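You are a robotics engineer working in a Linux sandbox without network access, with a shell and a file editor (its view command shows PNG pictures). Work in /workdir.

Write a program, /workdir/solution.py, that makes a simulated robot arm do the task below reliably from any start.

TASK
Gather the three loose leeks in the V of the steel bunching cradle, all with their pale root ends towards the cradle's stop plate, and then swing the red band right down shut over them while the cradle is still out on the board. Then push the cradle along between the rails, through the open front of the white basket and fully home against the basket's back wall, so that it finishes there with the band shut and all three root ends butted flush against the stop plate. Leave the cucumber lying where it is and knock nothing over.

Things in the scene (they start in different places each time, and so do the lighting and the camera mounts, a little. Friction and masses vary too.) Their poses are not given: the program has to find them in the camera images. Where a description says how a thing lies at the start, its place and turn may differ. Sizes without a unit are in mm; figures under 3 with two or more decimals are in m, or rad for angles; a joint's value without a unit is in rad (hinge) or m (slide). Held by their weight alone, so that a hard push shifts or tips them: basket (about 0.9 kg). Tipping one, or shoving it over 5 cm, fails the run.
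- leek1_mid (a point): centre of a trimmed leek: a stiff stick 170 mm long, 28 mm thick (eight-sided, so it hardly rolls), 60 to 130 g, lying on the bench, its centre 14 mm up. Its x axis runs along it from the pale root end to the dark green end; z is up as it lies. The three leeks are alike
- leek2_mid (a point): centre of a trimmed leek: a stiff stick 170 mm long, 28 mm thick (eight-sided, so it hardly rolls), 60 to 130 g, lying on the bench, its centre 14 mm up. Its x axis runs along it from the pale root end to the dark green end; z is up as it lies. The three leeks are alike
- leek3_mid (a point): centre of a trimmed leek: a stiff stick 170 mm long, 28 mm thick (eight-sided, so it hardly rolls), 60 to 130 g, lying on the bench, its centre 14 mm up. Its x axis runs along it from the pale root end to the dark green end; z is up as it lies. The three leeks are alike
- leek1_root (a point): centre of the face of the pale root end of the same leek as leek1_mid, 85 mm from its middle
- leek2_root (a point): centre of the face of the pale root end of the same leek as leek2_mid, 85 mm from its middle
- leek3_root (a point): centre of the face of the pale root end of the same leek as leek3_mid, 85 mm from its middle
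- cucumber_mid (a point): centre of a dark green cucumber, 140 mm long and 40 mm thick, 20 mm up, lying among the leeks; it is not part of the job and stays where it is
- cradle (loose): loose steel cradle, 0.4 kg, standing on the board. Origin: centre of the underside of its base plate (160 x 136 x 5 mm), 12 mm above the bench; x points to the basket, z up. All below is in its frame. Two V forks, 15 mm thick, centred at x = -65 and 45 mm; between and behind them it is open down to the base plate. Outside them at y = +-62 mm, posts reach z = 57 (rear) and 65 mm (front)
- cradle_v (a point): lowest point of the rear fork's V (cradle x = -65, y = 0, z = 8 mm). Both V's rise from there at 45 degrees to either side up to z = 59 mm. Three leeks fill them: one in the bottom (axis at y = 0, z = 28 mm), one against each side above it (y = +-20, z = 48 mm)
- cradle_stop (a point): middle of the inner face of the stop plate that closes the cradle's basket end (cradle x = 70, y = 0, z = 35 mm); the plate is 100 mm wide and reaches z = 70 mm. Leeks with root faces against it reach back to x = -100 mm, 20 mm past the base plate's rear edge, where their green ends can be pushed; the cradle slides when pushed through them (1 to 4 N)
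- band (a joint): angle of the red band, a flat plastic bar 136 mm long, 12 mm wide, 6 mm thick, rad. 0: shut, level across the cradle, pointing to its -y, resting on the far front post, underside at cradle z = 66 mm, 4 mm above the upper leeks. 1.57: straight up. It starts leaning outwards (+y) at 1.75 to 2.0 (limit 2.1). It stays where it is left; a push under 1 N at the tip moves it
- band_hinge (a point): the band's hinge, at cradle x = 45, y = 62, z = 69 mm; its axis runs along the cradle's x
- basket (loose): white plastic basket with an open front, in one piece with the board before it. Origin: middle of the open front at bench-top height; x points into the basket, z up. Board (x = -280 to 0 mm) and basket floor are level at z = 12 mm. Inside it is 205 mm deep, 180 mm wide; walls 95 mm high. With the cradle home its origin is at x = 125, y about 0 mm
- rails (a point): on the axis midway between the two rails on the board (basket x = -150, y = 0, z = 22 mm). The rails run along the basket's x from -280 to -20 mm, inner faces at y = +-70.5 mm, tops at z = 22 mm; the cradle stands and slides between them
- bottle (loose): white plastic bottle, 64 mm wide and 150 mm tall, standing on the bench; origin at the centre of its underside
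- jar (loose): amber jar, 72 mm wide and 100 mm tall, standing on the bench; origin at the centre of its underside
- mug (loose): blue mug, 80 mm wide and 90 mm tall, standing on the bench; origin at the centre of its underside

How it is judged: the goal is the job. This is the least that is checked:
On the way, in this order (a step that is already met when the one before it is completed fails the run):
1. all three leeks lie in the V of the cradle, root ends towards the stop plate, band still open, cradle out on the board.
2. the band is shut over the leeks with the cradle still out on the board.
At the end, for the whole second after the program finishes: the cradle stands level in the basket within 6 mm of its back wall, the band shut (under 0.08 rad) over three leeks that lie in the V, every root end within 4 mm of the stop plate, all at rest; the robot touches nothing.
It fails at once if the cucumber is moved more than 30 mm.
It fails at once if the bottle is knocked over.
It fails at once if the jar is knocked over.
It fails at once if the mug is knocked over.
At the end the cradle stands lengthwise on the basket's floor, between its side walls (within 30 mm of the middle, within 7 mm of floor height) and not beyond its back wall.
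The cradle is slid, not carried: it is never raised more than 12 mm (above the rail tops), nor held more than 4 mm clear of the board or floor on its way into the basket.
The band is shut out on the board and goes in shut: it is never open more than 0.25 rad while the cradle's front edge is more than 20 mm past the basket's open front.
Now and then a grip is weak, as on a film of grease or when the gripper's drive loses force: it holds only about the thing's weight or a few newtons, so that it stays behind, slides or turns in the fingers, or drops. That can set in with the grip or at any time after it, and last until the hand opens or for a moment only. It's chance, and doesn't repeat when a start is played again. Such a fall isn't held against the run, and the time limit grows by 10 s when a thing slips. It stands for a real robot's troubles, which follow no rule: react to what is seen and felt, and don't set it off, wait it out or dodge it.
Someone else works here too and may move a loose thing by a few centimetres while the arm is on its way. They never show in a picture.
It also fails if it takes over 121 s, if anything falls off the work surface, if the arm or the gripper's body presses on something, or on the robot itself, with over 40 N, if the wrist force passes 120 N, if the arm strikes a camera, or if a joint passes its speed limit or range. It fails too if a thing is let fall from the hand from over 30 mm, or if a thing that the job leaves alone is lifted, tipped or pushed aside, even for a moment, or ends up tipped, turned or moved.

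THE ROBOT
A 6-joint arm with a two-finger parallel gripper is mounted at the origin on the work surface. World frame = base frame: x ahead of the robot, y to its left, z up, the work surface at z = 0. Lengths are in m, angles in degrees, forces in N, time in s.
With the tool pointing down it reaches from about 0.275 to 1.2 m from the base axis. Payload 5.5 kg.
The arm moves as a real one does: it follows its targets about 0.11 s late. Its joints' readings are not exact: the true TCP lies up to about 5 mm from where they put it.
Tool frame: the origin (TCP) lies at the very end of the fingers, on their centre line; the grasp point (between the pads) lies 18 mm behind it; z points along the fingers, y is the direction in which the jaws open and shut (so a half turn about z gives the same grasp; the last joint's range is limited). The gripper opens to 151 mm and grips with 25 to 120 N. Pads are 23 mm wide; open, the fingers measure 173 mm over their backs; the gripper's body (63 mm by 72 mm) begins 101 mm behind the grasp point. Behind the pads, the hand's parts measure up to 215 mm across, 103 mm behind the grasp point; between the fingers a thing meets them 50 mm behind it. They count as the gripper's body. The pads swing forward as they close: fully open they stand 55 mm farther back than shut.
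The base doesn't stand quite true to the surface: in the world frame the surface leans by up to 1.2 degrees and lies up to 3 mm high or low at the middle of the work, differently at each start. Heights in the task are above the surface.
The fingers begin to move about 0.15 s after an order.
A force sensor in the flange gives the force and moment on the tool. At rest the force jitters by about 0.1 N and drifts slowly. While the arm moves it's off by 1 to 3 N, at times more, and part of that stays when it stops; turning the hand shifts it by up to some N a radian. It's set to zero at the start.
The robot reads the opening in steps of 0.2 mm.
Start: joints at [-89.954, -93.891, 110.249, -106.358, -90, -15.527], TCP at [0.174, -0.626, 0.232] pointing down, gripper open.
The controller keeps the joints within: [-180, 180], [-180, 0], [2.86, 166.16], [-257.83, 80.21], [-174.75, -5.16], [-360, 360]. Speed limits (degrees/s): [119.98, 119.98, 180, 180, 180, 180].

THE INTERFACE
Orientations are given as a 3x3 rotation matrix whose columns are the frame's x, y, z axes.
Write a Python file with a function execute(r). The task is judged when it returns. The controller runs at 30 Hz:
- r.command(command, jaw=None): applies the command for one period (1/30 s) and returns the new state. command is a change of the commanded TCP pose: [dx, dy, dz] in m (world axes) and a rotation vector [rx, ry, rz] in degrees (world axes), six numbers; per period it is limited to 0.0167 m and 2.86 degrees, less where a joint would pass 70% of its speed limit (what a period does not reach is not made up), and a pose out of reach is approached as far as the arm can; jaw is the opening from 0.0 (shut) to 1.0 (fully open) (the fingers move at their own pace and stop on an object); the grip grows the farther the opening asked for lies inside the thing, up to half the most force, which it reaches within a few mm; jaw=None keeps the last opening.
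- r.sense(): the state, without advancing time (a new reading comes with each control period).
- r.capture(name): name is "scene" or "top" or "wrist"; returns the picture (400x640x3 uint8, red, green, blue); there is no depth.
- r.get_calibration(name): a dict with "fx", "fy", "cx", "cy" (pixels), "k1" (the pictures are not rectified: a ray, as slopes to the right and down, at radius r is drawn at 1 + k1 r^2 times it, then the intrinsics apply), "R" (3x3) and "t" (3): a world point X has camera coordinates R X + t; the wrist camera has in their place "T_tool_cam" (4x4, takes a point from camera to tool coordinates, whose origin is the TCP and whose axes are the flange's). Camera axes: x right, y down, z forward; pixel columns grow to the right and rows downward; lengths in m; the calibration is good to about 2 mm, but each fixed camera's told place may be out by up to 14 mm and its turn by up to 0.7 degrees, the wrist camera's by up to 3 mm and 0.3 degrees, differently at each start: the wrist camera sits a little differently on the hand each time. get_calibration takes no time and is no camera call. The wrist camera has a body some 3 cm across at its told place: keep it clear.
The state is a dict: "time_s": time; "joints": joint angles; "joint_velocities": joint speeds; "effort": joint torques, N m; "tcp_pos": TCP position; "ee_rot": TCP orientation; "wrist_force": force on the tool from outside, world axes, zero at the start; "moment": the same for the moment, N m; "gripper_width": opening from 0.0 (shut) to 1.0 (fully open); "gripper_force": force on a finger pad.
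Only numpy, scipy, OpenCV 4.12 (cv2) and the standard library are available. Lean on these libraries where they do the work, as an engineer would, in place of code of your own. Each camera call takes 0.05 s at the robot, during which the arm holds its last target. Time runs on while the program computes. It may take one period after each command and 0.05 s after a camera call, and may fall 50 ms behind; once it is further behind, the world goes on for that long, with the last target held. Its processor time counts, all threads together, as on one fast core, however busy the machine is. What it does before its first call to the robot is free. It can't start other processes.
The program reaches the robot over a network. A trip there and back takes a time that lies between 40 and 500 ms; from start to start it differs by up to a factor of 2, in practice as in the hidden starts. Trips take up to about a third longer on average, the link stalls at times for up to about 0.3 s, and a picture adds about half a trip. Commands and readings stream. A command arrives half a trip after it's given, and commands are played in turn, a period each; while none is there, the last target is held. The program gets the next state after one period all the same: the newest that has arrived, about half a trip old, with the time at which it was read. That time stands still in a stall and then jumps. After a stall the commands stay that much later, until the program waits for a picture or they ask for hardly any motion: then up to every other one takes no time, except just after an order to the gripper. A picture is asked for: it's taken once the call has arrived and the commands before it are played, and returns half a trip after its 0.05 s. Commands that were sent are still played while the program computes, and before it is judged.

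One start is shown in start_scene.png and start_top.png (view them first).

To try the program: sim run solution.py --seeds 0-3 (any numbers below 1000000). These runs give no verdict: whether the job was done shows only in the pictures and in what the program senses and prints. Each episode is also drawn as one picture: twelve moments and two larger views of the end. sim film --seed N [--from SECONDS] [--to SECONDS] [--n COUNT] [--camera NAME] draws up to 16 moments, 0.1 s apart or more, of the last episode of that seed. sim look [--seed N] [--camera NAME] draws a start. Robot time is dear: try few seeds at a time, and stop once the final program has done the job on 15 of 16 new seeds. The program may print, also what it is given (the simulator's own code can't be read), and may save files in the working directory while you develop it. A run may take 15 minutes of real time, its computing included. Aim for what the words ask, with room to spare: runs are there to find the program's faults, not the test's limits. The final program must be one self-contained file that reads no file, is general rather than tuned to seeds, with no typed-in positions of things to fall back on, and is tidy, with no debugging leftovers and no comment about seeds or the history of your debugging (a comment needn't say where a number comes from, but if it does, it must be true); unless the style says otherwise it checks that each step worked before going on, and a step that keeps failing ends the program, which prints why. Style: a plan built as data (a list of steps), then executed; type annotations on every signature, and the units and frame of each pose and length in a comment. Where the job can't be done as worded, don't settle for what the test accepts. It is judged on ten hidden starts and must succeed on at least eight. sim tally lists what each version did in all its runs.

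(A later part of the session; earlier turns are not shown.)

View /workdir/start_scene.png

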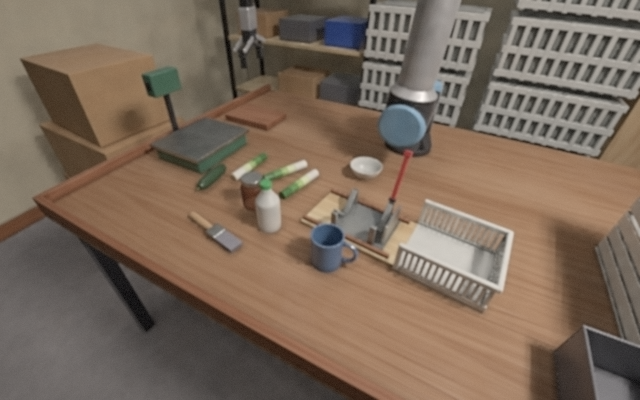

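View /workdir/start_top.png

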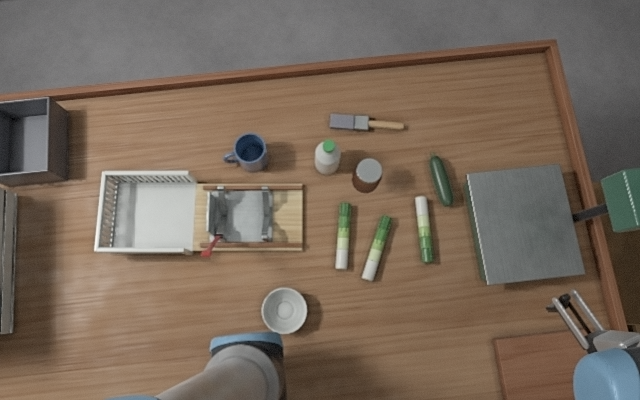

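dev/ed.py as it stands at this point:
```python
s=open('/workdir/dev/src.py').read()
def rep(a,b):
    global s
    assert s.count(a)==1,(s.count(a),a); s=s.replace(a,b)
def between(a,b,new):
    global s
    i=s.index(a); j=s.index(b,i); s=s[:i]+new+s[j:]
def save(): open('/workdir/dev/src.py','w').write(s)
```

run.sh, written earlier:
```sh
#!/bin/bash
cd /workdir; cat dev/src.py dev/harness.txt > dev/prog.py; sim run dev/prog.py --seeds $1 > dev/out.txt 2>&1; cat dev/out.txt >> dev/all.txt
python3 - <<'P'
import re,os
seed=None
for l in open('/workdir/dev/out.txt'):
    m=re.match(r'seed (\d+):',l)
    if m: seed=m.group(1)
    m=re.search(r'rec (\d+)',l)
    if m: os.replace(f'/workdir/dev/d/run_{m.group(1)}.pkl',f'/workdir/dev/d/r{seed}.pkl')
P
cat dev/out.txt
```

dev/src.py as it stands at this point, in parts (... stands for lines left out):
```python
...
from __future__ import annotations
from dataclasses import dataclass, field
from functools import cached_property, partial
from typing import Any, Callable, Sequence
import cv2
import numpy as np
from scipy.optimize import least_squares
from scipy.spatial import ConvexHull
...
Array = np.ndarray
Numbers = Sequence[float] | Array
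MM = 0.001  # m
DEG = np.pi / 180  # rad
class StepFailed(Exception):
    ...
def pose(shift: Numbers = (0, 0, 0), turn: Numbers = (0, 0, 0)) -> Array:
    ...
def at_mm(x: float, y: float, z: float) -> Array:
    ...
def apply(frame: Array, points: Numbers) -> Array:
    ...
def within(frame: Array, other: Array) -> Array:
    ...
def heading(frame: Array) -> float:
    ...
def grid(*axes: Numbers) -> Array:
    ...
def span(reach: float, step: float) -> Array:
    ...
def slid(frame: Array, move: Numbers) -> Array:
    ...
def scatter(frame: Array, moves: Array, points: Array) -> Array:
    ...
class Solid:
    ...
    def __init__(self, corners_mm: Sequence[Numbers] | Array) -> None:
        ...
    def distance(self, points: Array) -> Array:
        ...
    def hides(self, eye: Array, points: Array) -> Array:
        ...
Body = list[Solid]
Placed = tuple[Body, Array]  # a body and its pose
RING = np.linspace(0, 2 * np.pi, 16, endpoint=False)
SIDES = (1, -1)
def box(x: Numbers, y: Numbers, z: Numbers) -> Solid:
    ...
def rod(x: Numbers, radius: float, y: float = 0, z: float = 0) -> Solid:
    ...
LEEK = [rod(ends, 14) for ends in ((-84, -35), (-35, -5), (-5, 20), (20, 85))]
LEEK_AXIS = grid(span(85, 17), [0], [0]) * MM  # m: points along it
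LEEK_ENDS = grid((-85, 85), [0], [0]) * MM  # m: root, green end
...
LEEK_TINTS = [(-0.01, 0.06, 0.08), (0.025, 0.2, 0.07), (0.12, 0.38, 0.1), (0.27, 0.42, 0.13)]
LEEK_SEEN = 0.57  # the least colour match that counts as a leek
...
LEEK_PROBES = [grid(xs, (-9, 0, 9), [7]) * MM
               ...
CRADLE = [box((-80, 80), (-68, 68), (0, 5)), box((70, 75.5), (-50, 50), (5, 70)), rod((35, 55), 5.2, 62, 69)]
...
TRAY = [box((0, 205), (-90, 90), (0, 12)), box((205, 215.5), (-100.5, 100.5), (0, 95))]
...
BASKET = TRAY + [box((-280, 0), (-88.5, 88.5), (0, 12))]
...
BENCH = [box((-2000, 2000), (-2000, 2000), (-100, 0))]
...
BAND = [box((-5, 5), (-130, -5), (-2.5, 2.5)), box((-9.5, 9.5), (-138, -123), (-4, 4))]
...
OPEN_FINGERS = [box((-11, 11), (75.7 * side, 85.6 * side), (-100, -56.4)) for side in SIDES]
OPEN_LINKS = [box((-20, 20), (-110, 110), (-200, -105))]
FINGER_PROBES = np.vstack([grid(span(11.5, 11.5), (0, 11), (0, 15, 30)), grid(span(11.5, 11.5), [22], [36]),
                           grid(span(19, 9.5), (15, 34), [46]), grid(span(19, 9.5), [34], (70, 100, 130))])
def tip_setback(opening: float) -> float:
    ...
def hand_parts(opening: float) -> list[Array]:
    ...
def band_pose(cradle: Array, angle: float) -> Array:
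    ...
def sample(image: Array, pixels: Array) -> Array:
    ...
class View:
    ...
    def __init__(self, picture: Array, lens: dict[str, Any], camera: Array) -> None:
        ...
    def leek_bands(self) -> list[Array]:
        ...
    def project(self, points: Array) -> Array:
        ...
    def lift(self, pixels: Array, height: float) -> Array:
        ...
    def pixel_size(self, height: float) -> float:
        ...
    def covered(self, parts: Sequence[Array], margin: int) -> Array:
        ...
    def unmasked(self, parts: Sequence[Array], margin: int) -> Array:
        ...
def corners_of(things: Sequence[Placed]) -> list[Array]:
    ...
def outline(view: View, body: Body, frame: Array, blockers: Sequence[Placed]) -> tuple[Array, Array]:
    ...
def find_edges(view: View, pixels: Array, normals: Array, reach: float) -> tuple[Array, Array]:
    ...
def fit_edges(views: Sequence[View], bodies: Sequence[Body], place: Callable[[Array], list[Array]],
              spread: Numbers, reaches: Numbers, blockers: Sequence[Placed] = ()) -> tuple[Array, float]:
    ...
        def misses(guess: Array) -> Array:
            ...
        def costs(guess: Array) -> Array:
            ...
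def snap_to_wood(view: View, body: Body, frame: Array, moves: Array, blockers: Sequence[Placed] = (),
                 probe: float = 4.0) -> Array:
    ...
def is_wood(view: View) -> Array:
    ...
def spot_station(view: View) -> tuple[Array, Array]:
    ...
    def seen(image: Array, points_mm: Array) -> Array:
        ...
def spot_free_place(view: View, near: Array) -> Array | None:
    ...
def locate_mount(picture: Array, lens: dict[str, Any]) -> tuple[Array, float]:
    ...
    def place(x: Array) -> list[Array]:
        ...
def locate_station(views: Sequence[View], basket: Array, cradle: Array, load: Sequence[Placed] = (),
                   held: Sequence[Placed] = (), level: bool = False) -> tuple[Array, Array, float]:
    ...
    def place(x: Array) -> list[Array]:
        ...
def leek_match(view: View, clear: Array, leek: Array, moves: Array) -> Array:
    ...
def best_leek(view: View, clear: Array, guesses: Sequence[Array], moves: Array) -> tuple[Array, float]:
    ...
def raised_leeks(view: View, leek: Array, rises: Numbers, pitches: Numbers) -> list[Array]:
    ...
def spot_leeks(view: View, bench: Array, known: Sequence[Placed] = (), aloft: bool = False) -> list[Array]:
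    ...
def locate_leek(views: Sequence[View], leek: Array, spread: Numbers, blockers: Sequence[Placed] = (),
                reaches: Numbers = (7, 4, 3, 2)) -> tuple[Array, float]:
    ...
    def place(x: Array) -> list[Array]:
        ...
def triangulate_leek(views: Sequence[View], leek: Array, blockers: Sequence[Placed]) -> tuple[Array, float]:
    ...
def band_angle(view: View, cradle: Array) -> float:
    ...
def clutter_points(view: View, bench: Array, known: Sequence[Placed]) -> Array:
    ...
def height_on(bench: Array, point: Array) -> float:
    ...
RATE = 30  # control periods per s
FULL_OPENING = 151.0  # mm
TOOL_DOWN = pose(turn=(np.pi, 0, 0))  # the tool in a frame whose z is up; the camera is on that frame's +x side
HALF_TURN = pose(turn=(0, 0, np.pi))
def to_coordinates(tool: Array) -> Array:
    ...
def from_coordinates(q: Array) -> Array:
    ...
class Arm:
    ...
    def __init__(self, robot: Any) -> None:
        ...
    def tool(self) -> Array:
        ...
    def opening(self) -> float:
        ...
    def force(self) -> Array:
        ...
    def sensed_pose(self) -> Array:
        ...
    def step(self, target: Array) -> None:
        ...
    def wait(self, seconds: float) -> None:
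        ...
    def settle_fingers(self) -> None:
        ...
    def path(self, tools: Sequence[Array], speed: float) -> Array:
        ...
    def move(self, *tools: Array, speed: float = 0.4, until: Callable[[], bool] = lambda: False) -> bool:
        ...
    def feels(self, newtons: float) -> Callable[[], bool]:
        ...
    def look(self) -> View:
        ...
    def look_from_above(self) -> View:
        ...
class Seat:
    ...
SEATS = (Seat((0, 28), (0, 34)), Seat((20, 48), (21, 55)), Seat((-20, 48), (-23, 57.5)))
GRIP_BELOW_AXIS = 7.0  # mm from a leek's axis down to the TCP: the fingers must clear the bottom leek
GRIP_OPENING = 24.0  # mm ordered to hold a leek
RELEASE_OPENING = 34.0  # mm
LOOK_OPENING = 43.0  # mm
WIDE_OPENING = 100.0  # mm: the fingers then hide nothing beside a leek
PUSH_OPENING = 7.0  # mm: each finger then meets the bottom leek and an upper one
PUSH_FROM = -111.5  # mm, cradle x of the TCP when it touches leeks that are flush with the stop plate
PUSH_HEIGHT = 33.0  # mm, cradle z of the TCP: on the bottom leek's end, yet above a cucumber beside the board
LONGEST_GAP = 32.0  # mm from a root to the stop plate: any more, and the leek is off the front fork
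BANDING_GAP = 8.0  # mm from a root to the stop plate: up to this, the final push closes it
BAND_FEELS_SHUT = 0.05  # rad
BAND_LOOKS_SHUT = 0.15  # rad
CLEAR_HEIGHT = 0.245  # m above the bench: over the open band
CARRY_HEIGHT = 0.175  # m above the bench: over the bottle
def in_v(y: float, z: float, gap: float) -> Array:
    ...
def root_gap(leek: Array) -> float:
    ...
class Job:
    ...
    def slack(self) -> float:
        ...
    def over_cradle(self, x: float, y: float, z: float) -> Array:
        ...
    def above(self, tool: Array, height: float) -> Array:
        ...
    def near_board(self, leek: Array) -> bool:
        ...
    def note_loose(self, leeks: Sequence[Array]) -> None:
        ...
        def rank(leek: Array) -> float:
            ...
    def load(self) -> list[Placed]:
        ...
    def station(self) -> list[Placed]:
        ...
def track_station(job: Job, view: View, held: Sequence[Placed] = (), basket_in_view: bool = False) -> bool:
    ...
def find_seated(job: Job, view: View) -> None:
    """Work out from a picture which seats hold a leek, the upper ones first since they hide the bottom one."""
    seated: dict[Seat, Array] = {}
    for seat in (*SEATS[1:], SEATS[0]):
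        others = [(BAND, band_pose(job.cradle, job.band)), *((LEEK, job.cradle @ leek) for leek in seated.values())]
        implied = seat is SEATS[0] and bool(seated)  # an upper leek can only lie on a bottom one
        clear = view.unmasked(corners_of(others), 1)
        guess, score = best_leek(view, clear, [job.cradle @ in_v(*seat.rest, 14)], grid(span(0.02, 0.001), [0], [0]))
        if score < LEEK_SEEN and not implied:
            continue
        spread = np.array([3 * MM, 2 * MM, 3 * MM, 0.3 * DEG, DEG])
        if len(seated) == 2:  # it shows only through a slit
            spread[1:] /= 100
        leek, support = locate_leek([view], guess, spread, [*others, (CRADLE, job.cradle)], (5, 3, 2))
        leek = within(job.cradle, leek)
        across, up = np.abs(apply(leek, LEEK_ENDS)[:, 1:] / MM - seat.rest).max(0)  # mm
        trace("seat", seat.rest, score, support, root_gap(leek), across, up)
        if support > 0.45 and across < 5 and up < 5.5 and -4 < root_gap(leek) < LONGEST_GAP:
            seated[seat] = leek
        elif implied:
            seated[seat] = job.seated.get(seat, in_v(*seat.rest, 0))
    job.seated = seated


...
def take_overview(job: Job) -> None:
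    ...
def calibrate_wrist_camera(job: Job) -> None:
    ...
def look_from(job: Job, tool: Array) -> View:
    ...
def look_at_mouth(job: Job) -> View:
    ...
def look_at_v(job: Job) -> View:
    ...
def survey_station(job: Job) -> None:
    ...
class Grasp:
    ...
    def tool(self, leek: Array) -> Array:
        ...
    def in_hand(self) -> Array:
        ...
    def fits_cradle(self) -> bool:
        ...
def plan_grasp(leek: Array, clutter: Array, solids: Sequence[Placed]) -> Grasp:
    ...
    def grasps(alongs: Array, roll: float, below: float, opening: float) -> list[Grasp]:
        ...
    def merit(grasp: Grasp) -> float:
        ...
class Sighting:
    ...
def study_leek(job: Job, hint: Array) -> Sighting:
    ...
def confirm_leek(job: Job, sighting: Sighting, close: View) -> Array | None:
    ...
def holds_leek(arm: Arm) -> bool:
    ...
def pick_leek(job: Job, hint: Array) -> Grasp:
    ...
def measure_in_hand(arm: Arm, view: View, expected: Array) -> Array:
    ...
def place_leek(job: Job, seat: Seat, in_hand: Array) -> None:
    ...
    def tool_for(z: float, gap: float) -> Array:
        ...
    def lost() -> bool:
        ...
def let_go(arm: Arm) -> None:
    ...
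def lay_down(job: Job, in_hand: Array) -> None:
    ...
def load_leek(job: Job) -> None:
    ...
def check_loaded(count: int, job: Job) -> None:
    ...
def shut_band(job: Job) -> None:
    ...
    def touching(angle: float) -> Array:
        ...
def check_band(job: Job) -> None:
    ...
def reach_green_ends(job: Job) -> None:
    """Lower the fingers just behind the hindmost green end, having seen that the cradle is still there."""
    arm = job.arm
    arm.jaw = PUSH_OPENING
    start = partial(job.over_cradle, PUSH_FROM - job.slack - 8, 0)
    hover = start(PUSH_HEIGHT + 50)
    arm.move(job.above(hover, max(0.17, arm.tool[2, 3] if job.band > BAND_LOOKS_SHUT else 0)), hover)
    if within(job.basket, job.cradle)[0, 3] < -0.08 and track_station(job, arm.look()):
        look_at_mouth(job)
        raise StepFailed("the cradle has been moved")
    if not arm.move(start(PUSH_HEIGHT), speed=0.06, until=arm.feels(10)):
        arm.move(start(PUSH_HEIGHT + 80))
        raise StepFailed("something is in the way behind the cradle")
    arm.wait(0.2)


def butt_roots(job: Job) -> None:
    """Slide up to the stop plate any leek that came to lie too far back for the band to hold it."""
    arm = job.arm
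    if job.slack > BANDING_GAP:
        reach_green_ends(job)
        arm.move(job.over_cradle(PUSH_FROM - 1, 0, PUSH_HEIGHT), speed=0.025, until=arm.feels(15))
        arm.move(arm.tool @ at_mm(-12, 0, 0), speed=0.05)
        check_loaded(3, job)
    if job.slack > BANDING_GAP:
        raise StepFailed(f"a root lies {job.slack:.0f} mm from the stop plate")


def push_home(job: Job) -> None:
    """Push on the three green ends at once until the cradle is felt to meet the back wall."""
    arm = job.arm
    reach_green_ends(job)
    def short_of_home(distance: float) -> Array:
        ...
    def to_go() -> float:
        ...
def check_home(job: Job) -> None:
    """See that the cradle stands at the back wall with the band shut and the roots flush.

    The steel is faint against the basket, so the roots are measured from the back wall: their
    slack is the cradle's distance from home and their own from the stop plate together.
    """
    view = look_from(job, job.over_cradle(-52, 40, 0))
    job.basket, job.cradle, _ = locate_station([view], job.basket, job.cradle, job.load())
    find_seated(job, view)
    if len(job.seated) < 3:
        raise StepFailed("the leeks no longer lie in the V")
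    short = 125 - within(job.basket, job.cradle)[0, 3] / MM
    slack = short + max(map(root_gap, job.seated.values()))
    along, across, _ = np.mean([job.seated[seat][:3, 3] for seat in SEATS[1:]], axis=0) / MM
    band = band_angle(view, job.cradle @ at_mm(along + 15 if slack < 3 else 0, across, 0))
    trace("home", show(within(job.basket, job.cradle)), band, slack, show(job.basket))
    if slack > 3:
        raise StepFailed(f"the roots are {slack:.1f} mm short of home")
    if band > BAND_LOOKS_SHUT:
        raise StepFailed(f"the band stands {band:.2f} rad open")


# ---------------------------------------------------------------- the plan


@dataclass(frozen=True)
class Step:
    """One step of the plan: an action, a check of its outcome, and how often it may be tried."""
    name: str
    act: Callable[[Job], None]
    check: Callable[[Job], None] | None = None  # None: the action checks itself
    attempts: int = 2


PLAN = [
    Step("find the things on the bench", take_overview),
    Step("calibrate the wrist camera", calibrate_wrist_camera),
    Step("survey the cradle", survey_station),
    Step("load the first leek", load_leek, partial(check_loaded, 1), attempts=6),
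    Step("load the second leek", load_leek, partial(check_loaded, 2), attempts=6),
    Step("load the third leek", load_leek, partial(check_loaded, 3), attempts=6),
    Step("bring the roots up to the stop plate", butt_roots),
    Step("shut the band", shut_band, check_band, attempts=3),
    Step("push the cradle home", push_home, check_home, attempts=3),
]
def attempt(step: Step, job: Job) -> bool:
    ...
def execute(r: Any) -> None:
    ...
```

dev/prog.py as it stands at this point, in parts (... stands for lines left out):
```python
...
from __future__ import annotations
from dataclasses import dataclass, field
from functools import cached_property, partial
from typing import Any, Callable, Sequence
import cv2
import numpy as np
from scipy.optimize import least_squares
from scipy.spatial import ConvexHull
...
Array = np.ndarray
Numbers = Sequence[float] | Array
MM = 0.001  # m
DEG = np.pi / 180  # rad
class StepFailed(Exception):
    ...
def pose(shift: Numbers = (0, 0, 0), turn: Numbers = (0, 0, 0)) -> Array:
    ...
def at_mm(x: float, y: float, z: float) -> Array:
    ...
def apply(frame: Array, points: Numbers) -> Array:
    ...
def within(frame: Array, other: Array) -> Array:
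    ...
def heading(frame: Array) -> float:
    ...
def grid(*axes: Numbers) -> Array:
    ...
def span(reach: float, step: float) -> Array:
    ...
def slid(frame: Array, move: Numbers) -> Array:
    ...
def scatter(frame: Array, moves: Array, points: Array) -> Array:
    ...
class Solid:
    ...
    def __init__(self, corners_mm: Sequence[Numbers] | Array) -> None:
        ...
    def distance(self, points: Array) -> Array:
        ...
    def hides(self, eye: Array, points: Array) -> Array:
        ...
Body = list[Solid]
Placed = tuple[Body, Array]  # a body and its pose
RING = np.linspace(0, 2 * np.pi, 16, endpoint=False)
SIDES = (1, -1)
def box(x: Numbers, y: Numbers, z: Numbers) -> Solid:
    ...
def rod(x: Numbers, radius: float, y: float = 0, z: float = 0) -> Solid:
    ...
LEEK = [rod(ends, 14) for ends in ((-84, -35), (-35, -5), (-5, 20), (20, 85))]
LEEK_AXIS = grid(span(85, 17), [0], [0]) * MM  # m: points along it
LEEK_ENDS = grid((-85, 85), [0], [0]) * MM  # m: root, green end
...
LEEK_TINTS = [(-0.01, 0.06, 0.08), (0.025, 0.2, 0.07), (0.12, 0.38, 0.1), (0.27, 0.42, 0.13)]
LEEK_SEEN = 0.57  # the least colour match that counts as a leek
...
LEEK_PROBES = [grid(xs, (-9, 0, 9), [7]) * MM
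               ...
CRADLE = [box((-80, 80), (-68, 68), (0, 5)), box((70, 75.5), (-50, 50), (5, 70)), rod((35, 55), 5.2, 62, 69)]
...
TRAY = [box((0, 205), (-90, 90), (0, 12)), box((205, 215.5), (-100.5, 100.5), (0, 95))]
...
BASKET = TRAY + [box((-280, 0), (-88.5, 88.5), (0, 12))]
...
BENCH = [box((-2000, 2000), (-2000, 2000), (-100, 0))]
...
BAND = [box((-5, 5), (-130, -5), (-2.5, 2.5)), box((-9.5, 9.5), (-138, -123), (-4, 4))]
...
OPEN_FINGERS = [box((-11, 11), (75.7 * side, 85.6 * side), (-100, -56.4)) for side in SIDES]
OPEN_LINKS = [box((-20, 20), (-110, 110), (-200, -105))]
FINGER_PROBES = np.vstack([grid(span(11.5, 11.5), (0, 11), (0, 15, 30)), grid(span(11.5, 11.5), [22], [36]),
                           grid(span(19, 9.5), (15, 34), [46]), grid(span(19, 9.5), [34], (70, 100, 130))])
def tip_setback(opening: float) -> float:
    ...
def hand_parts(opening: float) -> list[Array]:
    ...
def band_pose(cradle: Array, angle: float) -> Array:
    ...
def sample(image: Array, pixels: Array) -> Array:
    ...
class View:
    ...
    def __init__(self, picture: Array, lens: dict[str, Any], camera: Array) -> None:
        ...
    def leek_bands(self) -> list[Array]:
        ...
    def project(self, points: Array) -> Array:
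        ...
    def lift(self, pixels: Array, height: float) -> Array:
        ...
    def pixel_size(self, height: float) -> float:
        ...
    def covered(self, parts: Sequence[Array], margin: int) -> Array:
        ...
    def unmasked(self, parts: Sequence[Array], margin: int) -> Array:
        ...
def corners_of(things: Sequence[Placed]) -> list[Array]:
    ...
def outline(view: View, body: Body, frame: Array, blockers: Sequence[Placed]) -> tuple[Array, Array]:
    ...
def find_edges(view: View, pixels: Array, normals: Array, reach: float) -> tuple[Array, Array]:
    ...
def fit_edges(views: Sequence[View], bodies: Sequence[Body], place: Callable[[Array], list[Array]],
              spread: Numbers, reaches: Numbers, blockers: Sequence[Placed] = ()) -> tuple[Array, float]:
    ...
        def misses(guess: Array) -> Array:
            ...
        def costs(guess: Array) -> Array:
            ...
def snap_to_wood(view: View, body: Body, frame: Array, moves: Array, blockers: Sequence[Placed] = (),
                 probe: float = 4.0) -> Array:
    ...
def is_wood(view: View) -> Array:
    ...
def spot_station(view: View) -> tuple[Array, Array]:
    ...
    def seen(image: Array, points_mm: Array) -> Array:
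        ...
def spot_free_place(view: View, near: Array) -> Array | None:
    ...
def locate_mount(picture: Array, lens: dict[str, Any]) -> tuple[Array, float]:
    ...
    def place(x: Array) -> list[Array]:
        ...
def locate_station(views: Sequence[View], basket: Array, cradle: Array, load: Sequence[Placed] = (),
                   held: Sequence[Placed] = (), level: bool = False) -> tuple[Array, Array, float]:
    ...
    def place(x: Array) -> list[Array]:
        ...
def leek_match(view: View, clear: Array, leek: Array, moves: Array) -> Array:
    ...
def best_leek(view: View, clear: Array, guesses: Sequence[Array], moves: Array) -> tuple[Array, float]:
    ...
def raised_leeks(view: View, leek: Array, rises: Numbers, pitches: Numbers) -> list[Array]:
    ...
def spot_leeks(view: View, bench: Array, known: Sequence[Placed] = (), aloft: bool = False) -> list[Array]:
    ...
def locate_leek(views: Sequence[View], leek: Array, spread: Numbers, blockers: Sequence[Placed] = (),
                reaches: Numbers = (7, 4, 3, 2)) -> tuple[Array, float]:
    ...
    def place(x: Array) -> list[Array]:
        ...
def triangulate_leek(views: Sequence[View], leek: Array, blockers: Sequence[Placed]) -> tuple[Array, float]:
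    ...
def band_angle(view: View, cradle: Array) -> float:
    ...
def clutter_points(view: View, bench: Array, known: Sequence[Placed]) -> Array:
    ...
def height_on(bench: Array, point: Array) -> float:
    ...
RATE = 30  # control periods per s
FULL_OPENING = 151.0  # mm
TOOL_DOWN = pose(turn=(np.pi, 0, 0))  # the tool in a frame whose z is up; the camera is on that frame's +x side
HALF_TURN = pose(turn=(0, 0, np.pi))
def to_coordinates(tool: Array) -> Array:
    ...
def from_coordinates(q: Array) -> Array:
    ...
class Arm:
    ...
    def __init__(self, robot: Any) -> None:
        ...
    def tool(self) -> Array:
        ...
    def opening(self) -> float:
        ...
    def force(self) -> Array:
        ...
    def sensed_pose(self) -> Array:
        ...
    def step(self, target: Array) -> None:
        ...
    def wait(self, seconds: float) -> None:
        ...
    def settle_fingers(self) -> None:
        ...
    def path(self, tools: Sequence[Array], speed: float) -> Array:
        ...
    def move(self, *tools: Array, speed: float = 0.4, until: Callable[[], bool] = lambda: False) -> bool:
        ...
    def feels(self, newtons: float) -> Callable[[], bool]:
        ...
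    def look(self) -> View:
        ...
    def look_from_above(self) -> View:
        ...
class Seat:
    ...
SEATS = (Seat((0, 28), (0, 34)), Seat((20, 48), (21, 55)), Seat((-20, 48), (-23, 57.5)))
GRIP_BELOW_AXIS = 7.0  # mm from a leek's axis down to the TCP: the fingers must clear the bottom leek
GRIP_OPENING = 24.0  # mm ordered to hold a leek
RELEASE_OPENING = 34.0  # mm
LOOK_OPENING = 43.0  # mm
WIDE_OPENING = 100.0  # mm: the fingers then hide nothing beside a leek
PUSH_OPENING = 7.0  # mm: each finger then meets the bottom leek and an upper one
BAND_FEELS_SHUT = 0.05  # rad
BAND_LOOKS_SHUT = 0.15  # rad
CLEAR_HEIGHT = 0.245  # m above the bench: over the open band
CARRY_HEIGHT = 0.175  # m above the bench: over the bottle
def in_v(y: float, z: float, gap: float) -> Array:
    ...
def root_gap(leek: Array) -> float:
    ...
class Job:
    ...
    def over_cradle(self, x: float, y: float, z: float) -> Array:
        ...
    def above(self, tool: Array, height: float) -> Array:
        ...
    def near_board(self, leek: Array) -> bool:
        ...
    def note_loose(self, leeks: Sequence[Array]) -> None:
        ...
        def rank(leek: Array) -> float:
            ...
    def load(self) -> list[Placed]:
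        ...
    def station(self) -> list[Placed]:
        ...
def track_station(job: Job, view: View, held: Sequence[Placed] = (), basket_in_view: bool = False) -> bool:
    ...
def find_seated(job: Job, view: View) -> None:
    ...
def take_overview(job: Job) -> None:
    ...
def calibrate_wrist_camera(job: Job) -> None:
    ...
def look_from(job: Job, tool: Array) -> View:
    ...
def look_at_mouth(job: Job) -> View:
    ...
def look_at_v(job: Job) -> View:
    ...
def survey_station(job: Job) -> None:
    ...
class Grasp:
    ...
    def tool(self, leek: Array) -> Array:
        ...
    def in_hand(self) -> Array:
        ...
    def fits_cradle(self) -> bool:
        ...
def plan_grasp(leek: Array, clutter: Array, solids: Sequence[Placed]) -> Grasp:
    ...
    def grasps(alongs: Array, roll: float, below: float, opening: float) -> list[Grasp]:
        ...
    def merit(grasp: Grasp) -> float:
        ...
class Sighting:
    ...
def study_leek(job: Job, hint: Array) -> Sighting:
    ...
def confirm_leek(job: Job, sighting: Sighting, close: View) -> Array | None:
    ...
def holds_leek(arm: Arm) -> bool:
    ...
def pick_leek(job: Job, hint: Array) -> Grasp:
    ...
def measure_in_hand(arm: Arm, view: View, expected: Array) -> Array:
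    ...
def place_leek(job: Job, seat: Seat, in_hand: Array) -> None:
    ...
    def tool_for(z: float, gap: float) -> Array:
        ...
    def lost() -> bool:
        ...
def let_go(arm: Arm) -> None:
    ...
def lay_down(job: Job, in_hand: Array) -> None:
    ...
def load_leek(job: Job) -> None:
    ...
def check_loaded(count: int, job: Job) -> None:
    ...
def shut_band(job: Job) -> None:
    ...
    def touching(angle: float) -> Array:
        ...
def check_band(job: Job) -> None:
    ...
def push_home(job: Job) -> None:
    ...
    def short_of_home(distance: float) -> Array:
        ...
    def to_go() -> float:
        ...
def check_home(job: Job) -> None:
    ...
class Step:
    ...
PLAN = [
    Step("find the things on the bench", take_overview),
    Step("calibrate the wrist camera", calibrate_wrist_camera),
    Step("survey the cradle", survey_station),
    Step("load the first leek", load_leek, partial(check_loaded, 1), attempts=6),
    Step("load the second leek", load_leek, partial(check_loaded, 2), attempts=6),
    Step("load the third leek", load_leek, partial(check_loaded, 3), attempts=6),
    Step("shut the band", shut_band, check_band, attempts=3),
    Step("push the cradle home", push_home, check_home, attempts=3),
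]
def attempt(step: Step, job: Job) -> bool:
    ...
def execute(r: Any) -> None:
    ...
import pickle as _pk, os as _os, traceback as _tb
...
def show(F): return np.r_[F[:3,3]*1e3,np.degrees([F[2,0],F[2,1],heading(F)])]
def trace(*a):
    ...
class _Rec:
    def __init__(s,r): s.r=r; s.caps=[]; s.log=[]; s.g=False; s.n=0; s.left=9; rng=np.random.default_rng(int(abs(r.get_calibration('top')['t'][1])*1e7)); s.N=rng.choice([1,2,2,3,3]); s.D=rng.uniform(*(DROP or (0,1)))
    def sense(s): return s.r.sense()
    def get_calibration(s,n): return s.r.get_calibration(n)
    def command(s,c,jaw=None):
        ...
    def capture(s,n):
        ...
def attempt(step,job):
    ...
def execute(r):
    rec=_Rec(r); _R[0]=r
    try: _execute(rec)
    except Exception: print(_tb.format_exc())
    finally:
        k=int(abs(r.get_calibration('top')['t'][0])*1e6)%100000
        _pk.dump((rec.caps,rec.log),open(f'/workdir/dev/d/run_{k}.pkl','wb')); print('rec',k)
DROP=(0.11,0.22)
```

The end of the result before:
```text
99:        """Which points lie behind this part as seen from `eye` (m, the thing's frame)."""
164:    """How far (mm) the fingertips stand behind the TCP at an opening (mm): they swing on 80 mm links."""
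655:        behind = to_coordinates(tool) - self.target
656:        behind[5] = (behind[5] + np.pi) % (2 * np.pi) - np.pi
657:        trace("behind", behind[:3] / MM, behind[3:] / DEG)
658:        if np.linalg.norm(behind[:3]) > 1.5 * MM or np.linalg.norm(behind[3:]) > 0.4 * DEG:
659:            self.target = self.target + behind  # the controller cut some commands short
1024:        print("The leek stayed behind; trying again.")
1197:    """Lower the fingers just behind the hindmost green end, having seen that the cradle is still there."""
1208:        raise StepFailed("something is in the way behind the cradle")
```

```bash
cd /workdir/dev && python3 - <<'E'
from ed import *
rep("max(0.17, arm.tool[2, 3] if job.band > BAND_LOOKS_SHUT else 0)","0.17")
rep('''        check_loaded(3, job)
    if job.slack > BANDING_GAP:
        raise''','''        check_loaded(3, job)


def check_butted(job: Job) -> None:
    """See that the last picture of the V shows three leeks that reach well under the band."""
    if len(job.seated) < 3:
        raise StepFailed("the leeks no longer lie in the V")
    if job.slack > BANDING_GAP:
        raise''')
rep('butt_roots),','butt_roots, check_butted),')
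save()
E
cat > replay.py <<'E'
import sys,pickle,numpy as np,src
from src import *
np.set_printoptions(precision=2,suppress=True,linewidth=200)
class Rep:
    def __init__(s,seed):
        s.caps,s.log=pickle.load(open(f'd/r{seed}.pkl','rb')); s.i=0; s.k=0; s.st=s.log[0][2]
    def sense(s): return s.st
    def get_calibration(s,n): return next(c[3] for c in s.caps if c[0]==n)
    def command(s,c,jaw=None):
        lim=s.caps[s.k][2]['time_s'] if s.k<len(s.caps) else 1e9
        if s.i<len(s.log) and s.log[s.i][2]['time_s']<lim: s.st=s.log[s.i][2]; s.i+=1
        return s.st
    def capture(s,n):
        c=s.caps[s.k]; assert c[0]==n,('desync',s.k); s.k+=1; s.st=c[2]
        while s.i<len(s.log) and s.log[s.i][2]['time_s']<=c[2]['time_s']: s.i+=1
        return c[1]
src.show=lambda F: np.r_[F[:3,3]*1e3,np.degrees([F[2,0],F[2,1],heading(F)])]
for seed in sys.argv[1:]:
    r=Rep(seed); print('seed',seed)
    src.trace=lambda *a: print('   ',round(r.st['time_s'],1),*[round(float(x),2) if isinstance(x,(float,np.floating)) else x for x in a])
    try: src.execute(r)
    except Exception as e: print('EXC',repr(e))
E
ls d; python3 replay.py 21 22 23 24 25 26 27 20 2 14 16 > rep.txt; grep -E "seed|seat|EXC|Stopped|: .*[a-z]$" rep.txt | grep -v "done: (find|cal)" | head -230
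```

```text
p1.pkl
r0.pkl
r1.pkl
r10.pkl
r11.pkl
r12.pkl
r13.pkl
r14.pkl
r15.pkl
r16.pkl
r17.pkl
r18.pkl
r19.pkl
r2.pkl
r20.pkl
r21.pkl
r22.pkl
r23.pkl
r24.pkl
r25.pkl
r26.pkl
r27.pkl
r3.pkl
r4.pkl
r5.pkl
r6.pkl
r7.pkl
r8.pkl
r9.pkl
s10.pkl
s11.pkl
s12.pkl
s13.pkl
s6.pkl
s7.pkl
s8.pkl
s9.pkl
seed 21
  0.6 s  done: find the things on the bench
  1.1 s  done: calibrate the wrist camera
  5.8 s  done: survey the cradle
    18.7 seat (0, 28) 0.85 0.84 2.8 0.42 0.97
 18.7 s  done: load the first leek
    31.0 seat (20, 48) 0.82 0.7 2.58 0.34 1.18
    31.0 seat (0, 28) 0.72 0.81 2.6 0.42 0.04
 31.0 s  done: load the second leek
load the third leek: the leek slipped out of the hand
    41.5 seat (20, 48) 0.8 0.59 2.77 0.73 1.22
    41.5 seat (-20, 48) 0.83 0.53 12.19 0.49 0.17
    41.5 seat (0, 28) 0.58 0.89 1.95 0.0 0.0
 41.5 s  done: load the third leek
    52.2 seat (-20, 48) 0.58 0.57 11.28 0.47 0.2
    52.2 seat (0, 28) 0.48 0.44 1.25 1.11 1.2
EXC AssertionError(('desync', 18))
seed 22
  0.5 s  done: find the things on the bench
  1.2 s  done: calibrate the wrist camera
  6.1 s  done: survey the cradle
    20.1 seat (0, 28) 0.91 0.83 2.59 0.22 0.03
 20.1 s  done: load the first leek
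load the second leek: the leek slipped out of the hand
    30.9 seat (0, 28) 0.92 0.82 2.99 0.28 0.22
    48.9 seat (20, 48) 0.9 0.76 3.12 0.82 1.19
    48.9 seat (0, 28) 0.73 0.79 2.44 0.56 0.21
 48.9 s  done: load the second leek
    62.4 seat (20, 48) 0.84 0.82 2.9 0.49 0.66
    62.4 seat (-20, 48) 0.88 0.86 2.92 0.58 0.97
    62.4 seat (0, 28) 0.51 0.0 -5.2 0.0 0.0
 62.4 s  done: load the third leek
 62.4 s  done: bring the roots up to the stop plate
 72.0 s  done: shut the band
    84.6 seat (20, 48) 0.79 0.75 0.34 0.2 0.94
    84.6 seat (-20, 48) 0.82 0.77 -0.04 0.23 0.74
    84.6 seat (0, 28) 0.43 0.07 -5.3 0.0 0.0
 84.6 s  done: push the cradle home
seed 23
  0.4 s  done: find the things on the bench
  0.9 s  done: calibrate the wrist camera
  5.3 s  done: survey the cradle
load the first leek: the leek slipped out of the hand
    31.2 seat (0, 28) 0.91 0.9 3.04 0.12 0.73
 31.2 s  done: load the first leek
    43.4 seat (20, 48) 0.87 0.77 3.61 0.22 1.1
    43.4 seat (0, 28) 0.75 0.8 2.96 0.22 0.23
 43.4 s  done: load the second leek
    62.2 seat (20, 48) 0.83 0.88 3.65 0.34 1.09
    62.2 seat (-20, 48) 0.85 0.61 3.36 0.44 1.09
    62.2 seat (0, 28) 0.59 0.73 2.75 0.0 0.0
 62.2 s  done: load the third leek
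 62.2 s  done: bring the roots up to the stop plate
 70.8 s  done: shut the band
    82.6 seat (20, 48) 0.78 0.77 0.16 0.3 0.32
    82.6 seat (-20, 48) 0.79 0.69 0.23 0.91 0.03
    82.6 seat (0, 28) 0.55 0.66 0.36 0.0 0.0
 82.6 s  done: push the cradle home
seed 24
  0.6 s  done: find the things on the bench
  1.1 s  done: calibrate the wrist camera
  5.7 s  done: survey the cradle
    19.4 seat (0, 28) 0.92 0.86 3.09 0.21 1.42
 19.4 s  done: load the first leek
    32.7 seat (20, 48) 0.89 0.64 2.56 0.27 0.81
    32.7 seat (0, 28) 0.76 0.82 2.83 0.77 0.3
 32.7 s  done: load the second leek
load the third leek: the leek slipped out of the hand
    43.4 seat (20, 48) 0.86 0.67 3.05 0.37 1.45
    43.4 seat (-20, 48) 0.89 0.55 12.57 0.15 0.61
    43.4 seat (0, 28) 0.58 0.72 2.16 0.0 0.0
 43.4 s  done: load the third leek
    55.3 seat (20, 48) 0.57 0.74 2.67 0.2 0.51
    55.3 seat (-20, 48) 0.6 0.6 11.27 0.88 1.91
    55.3 seat (0, 28) 0.48 0.6 2.69 0.0 0.0
bring the roots up to the stop plate: a root lies 11 mm from the stop plate
EXC IndexError('list index out of range')
seed 25
  0.5 s  done: find the things on the bench
  1.0 s  done: calibrate the wrist camera
  5.7 s  done: survey the cradle
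    18.4 seat (0, 28) 0.93 0.84 2.74 0.33 0.57
 18.4 s  done: load the first leek
load the second leek: the leek slipped out of the hand
    28.4 seat (20, 48) 0.62 0.24 21.31 1.03 0.1
    28.4 seat (0, 28) 0.87 0.7 3.31 0.49 0.5
    49.6 seat (20, 48) 0.9 0.78 3.76 0.74 1.27
    49.6 seat (0, 28) 0.74 0.78 3.35 0.46 0.57
 49.6 s  done: load the second leek
    62.4 seat (20, 48) 0.89 0.85 3.57 0.73 1.19
    62.4 seat (-20, 48) 0.81 0.82 3.77 0.11 0.16
    62.4 seat (0, 28) 0.48 0.0 -4.0 0.0 0.0
 62.4 s  done: load the third leek
 62.4 s  done: bring the roots up to the stop plate
 71.7 s  done: shut the band
    84.7 seat (20, 48) 0.85 0.8 0.62 0.2 0.56
    84.7 seat (-20, 48) 0.75 0.74 0.45 0.63 0.58
    84.7 seat (0, 28) 0.45 0.0 -4.11 0.0 0.0
 84.7 s  done: push the cradle home
seed 26
  0.5 s  done: find the things on the bench
  1.0 s  done: calibrate the wrist camera
  5.5 s  done: survey the cradle
    18.3 seat (0, 28) 0.89 0.87 3.54 0.16 0.57
 18.3 s  done: load the first leek
load the second leek: the leek slipped out of the hand
    28.8 seat (0, 28) 0.89 0.89 4.31 0.34 0.23
    46.4 seat (20, 48) 0.87 0.66 3.16 0.11 1.34
    46.4 seat (0, 28) 0.71 0.84 4.86 0.51 0.21
 46.4 s  done: load the second leek
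    59.0 seat (20, 48) 0.86 0.63 3.13 0.53 1.54
    59.0 seat (-20, 48) 0.83 0.73 3.19 0.68 1.55
    59.0 seat (0, 28) 0.56 0.56 3.22 0.0 0.0
 59.0 s  done: load the third leek
 59.0 s  done: bring the roots up to the stop plate
 67.9 s  done: shut the band
    80.1 seat (20, 48) 0.81 0.71 0.29 0.37 0.11
    80.1 seat (-20, 48) 0.77 0.74 0.11 1.1 0.39
    80.1 seat (0, 28) 0.51 0.44 -0.87 0.0 0.0
 80.1 s  done: push the cradle home
seed 27
  0.4 s  done: find the things on the bench
  1.1 s  done: calibrate the wrist camera
  5.8 s  done: survey the cradle
    19.1 seat (0, 28) 0.86 0.84 3.39 0.29 0.12
 19.1 s  done: load the first leek
    32.5 seat (20, 48) 0.87 0.78 2.65 0.89 0.94
    32.5 seat (0, 28) 0.73 0.87 3.43 0.34 0.3
 32.5 s  done: load the second leek
load the third leek: the leek slipped out of the hand
    44.0 seat (20, 48) 0.87 0.81 3.59 0.83 0.88
    44.0 seat (0, 28) 0.72 0.82 2.52 0.17 0.17
    61.6 seat (20, 48) 0.84 0.8 3.55 0.7 1.03
    61.6 seat (-20, 48) 0.83 0.74 3.12 0.28 0.86
    61.6 seat (0, 28) 0.58 0.71 2.52 0.0 0.0
 61.6 s  done: load the third leek
 61.6 s  done: bring the roots up to the stop plate
 70.7 s  done: shut the band
    82.7 seat (20, 48) 0.76 0.78 0.54 0.24 0.03
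    82.7 seat (-20, 48) 0.78 0.71 -0.23 0.25 0.07
    82.7 seat (0, 28) 0.51 0.63 -1.31 0.0 0.0
 82.7 s  done: push the cradle home
seed 20
  0.8 s  done: find the things on the bench
  1.5 s  done: calibrate the wrist camera
  6.4 s  done: survey the cradle
    19.7 seat (0, 28) 0.96 0.84 2.96 0.28 1.0
 19.7 s  done: load the first leek
load the second leek: the leek slipped out of the hand
    31.2 seat (20, 48) 0.92 0.69 27.33 0.42 0.93
    31.2 seat (0, 28) 0.8 0.9 3.15 0.09 0.49
 31.2 s  done: load the second leek
    44.7 seat (20, 48) 0.91 0.69 27.6 1.04 1.31
    44.7 seat (-20, 48) 0.93 0.63 2.84 0.21 1.53
    44.7 seat (0, 28) 0.62 0.74 2.97 0.0 0.0
 44.7 s  done: load the third leek
EXC AssertionError(('desync', 16))
seed 2
  0.5 s  done: find the things on the bench
  1.0 s  done: calibrate the wrist camera
  5.7 s  done: survey the cradle
    18.5 seat (0, 28) 0.93 0.86 3.23 0.25 0.04
 18.5 s  done: load the first leek
    31.6 seat (20, 48) 0.89 0.67 3.19 0.07 0.96
    31.6 seat (0, 28) 0.75 0.9 3.17 0.33 0.09
 31.6 s  done: load the second leek
    44.9 seat (20, 48) 0.88 0.65 3.25 0.11 1.07
    44.9 seat (-20, 48) 0.87 0.65 2.96 0.42 0.08
    44.9 seat (0, 28) 0.57 0.82 3.39 0.0 0.0
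 44.9 s  done: load the third leek
 44.9 s  done: bring the roots up to the stop plate
 53.7 s  done: shut the band
    65.8 seat (20, 48) 0.8 0.71 0.21 0.55 0.07
    65.8 seat (-20, 48) 0.78 0.69 -0.13 0.95 0.73
    65.8 seat (0, 28) 0.52 0.43 -1.37 0.0 0.0
 65.8 s  done: push the cradle home
seed 14
  0.5 s  done: find the things on the bench
  1.1 s  done: calibrate the wrist camera
  6.0 s  done: survey the cradle
    19.2 seat (0, 28) 0.96 0.84 2.99 0.08 0.46
 19.2 s  done: load the first leek
    32.2 seat (20, 48) 0.95 0.77 2.63 0.04 1.29
    32.2 seat (0, 28) 0.77 0.8 2.86 0.25 0.12
 32.2 s  done: load the second leek
    45.9 seat (20, 48) 0.93 0.75 2.53 0.55 1.46
    45.9 seat (-20, 48) 0.92 0.77 2.74 0.59 0.92
    45.9 seat (0, 28) 0.59 0.59 2.41 0.0 0.0
 45.9 s  done: load the third leek
 45.9 s  done: bring the roots up to the stop plate
 54.8 s  done: shut the band
    67.2 seat (20, 48) 0.91 0.75 0.45 0.59 0.44
    67.2 seat (-20, 48) 0.87 0.68 0.17 0.89 0.19
    67.2 seat (0, 28) 0.56 0.34 0.9 0.0 0.0
 67.2 s  done: push the cradle home
seed 16
  0.6 s  done: find the things on the bench
  1.2 s  done: calibrate the wrist camera
  6.1 s  done: survey the cradle
    19.7 seat (0, 28) 0.98 0.86 2.55 0.22 0.26
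 19.7 s  done: load the first leek
    33.1 seat (20, 48) 0.97 0.79 3.03 0.66 0.76
    33.1 seat (0, 28) 0.78 0.94 2.55 0.35 0.33
 33.1 s  done: load the second leek
    47.0 seat (20, 48) 0.96 0.81 3.08 0.74 0.88
    47.0 seat (-20, 48) 0.94 0.74 2.91 0.81 0.85
    47.0 seat (0, 28) 0.58 0.62 2.65 0.0 0.0
 47.0 s  done: load the third leek
 47.0 s  done: bring the roots up to the stop plate
 56.1 s  done: shut the band
    68.2 seat (20, 48) 0.93 0.82 0.07 0.17 0.75
    68.2 seat (-20, 48) 0.9 0.68 -0.09 0.81 0.57
    68.2 seat (0, 28) 0.56 0.17 -1.05 0.0 0.0
 68.2 s  done: push the cradle home
```

```bash
cd /workdir/dev && grep behind rep.txt | head -40; python3 - <<'E'
from ed import *
rep('''        if support > 0.45 and across < 5''','''        if support > (0.3 if score > 0.75 else 0.45) and across < 5''')
save()
E
./run.sh 20 "(0.11,0.22)" | grep -v -E "lifted 25|drawn|track|in hand|done: (find|cal|surv)|mount|overview|survey|close|final|band angle"
```

```text
    1.1 behind [-0.  0.  0.] [-0.  0.  0.]
    4.1 behind [-0.    0.02 -0.01] [0. 0. 0.]
    5.8 behind [-0.   -0.02  0.  ] [-0. -0. -0.]
    8.7 behind [-0.   -0.01 -0.02] [ 0.    0.   -0.01]
    10.7 behind [-0.04  0.04 -0.05] [0.01 0.01 0.  ]
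    15.1 behind [-0.08  0.03 -0.08] [0.   0.01 0.  ]
    18.7 behind [ 0.01 -0.01  0.01] [-0. -0. -0.]
    21.2 behind [-0.01 -0.02 -0.02] [ 0.  0. -0.]
    23.1 behind [-0.02  0.02 -0.03] [0. 0. 0.]
    27.4 behind [-0.09  0.04 -0.09] [0.   0.01 0.  ]
    31.0 behind [ 0.01 -0.01  0.01] [-0. -0. -0.]
    33.8 behind [-0.02 -0.01 -0.02] [0. 0. 0.]
    35.7 behind [-0.02  0.02 -0.03] [ 0.  0. -0.]
    40.2 behind [-0.02  0.01 -0.02] [ 0.  0. -0.]
    41.5 behind [ 0.01 -0.01  0.02] [-0. -0. -0.]
    50.2 behind [ 18.82 143.02 146.71] [-0.   -0.    0.22]
    52.2 behind [  -9.39  -77.18 -148.22] [0.   0.   0.01]
    1.2 behind [-0.01 -0.01  0.  ] [-0.  0. -0.]
    4.4 behind [-0.    0.02 -0.01] [ 0.  0. -0.]
    6.1 behind [-0.   -0.02 -0.01] [ 0.  0. -0.]
    9.4 behind [-0.01 -0.01  0.01] [-0. -0.  0.]
    11.6 behind [-0.01 -0.   -0.  ] [ 0.  0. -0.]
    16.3 behind [-0.07  0.02 -0.07] [0.   0.01 0.  ]
    20.1 behind [ 0.01 -0.02  0.03] [-0. -0. -0.]
    22.8 behind [-0.02 -0.02 -0.03] [ 0.    0.   -0.02]
    25.2 behind [-0.01  0.   -0.01] [ 0.  0. -0.]
    29.5 behind [-0.05  0.02 -0.04] [0.   0.01 0.  ]
    30.9 behind [ 0.03 -0.02  0.02] [-0.   -0.01 -0.  ]
    33.8 behind [-0.01 -0.   -0.  ] [-0.  0. -0.]
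    35.1 behind [-0.    0.01 -0.01] [0. 0. 0.]
    37.6 behind [-0.01  0.01 -0.02] [ 0.  0. -0.]
    45.4 behind [-0.1   0.04 -0.1 ] [ 0.    0.01 -0.  ]
    48.9 behind [ 0.   -0.01  0.  ] [-0. -0. -0.]
    51.9 behind [-0.01 -0.01 -0.  ] [ 0.  0. -0.]
    54.2 behind [-0.    0.01 -0.01] [ 0.  0. -0.]
    58.7 behind [-0.07  0.02 -0.07] [ 0.    0.01 -0.  ]
    62.4 behind [ 0.03 -0.02  0.04] [-0.   -0.01 -0.01]
    72.0 behind [ 0.   -0.    0.02] [-0.   -0.    0.01]
    74.3 behind [-0.01  0.01 -0.01] [0.   0.   0.01]
    84.6 behind [0.   0.02 0.03] [ 0.   -0.    0.01]
seed 20: ran (74.68 s, 4.86 s of it while the program computed)
  peaks (forces smoothed over 0.04 s; joint_speed as a share of its limit): {'wrist_N': 13.52, 'joint_speed': 0.58}; upsets: ['leek1 was moved 26 mm at 8.4 s']
  printed:
        1.4 behind [ 0.  0. -0.] [ 0. -0.  0.]
        4.6 behind [ 0.    0.02 -0.  ] [0. 0. 0.]
        6.4 behind [-0.   -0.02 -0.01] [ 0.    0.   -0.01]
        9.2 behind [-0.01 -0.01 -0.01] [ 0.  0. -0.]
        9.3 study [-457.     12.03   14.09    0.      0.   -112.21] 0.91 [ 0.   0.   0.   7.  43.   7.5] False
        11.5 behind [-0.    0.   -0.01] [ 0.  0. -0.]
        15.9 behind [-0.07  0.04 -0.08] [0.   0.01 0.  ]
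        19.8 behind [ 0.   -0.01  0.  ] [-0. -0. -0.]
        20.1 seat (0, 28) 0.96 0.86 3.98 0.29 0.69
     19.8 s  done: load the first leek
        22.7 behind [-0.   -0.   -0.01] [0. 0. 0.]
        22.8 study [-522.7    70.71   11.44   -0.      0.     78.11] 0.89 [ 0.    0.    0.    7.   43.    7.14] False
        25.0 behind [-0.01  0.02 -0.03] [ 0.  0. -0.]
    INJECT drop 2 0.11 28.3167
        29.8 behind [ 0.  0. -0.] [-0.  0.  0.]
    load the second leek: the leek slipped out of the hand
        31.3 behind [ 0.01 -0.01  0.  ] [-0. -0. -0.]
        31.7 seat (20, 48) 0.92 0.73 26.99 1.29 0.49
        31.7 seat (0, 28) 0.79 0.81 3.85 0.44 0.11
     31.3 s  done: load the second leek
        34.5 behind [-0.    0.   -0.01] [-0.  0. -0.]
        34.5 study [-618.85   11.      9.23    0.     -0.   -110.96] 0.85 [ 0.   0.   0.   7.  43.   7.5] False
        36.6 behind [-0.01  0.02 -0.03] [ 0.  0. -0.]
        41.3 behind [-0.08  0.03 -0.09] [0.   0.01 0.  ]
        45.0 behind [0.   0.   0.01] [-0. -0.  0.]
        45.3 seat (20, 48) 0.9 0.66 27.76 1.73 0.64
        45.3 seat (-20, 48) 0.92 0.72 3.17 1.63 0.69
        45.3 seat (0, 28) 0.6 0.69 4.36 0.0 0.0
     45.0 s  done: load the third leek
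        46.9 behind [-0.01  0.01 -0.01] [0. 0. 0.]
        51.7 behind [0.01 0.01 0.01] [-0. -0.  0.]
        52.1 seat (20, 48) 0.91 0.61 0.93 1.79 0.92
        52.1 seat (-20, 48) 0.91 0.71 0.75 1.81 0.7
        52.2 seat (0, 28) 0.57 0.61 0.96 0.0 0.0
     51.7 s  done: bring the roots up to the stop plate
        59.4 band -0.0 [ -0.09 -12.78   3.26]
        61.2 behind [ 0.01 -0.    0.02] [-0. -0.  0.]
     61.2 s  done: shut the band
        63.2 behind [-0.    0.01 -0.01] [0. 0. 0.]
        71.0 pushed -0.06 [  0.77 -18.85   2.6 ]
        73.1 behind [-0.    0.01  0.  ] [ 0. -0.  0.]
        73.2 seat (20, 48) 0.86 0.64 0.41 1.83 0.34
        73.2 seat (-20, 48) 0.84 0.69 0.33 2.54 0.26
        73.2 seat (0, 28) 0.55 0.67 -0.33 0.0 0.0
        73.2 home [125.09   0.6   12.    -0.     0.    -0.12] 0.01 0.32 [505.45 118.01  -3.17  -1.6   -0.58  90.32]
     73.1 s  done: push the cradle home
    rec 87239
1 run
```

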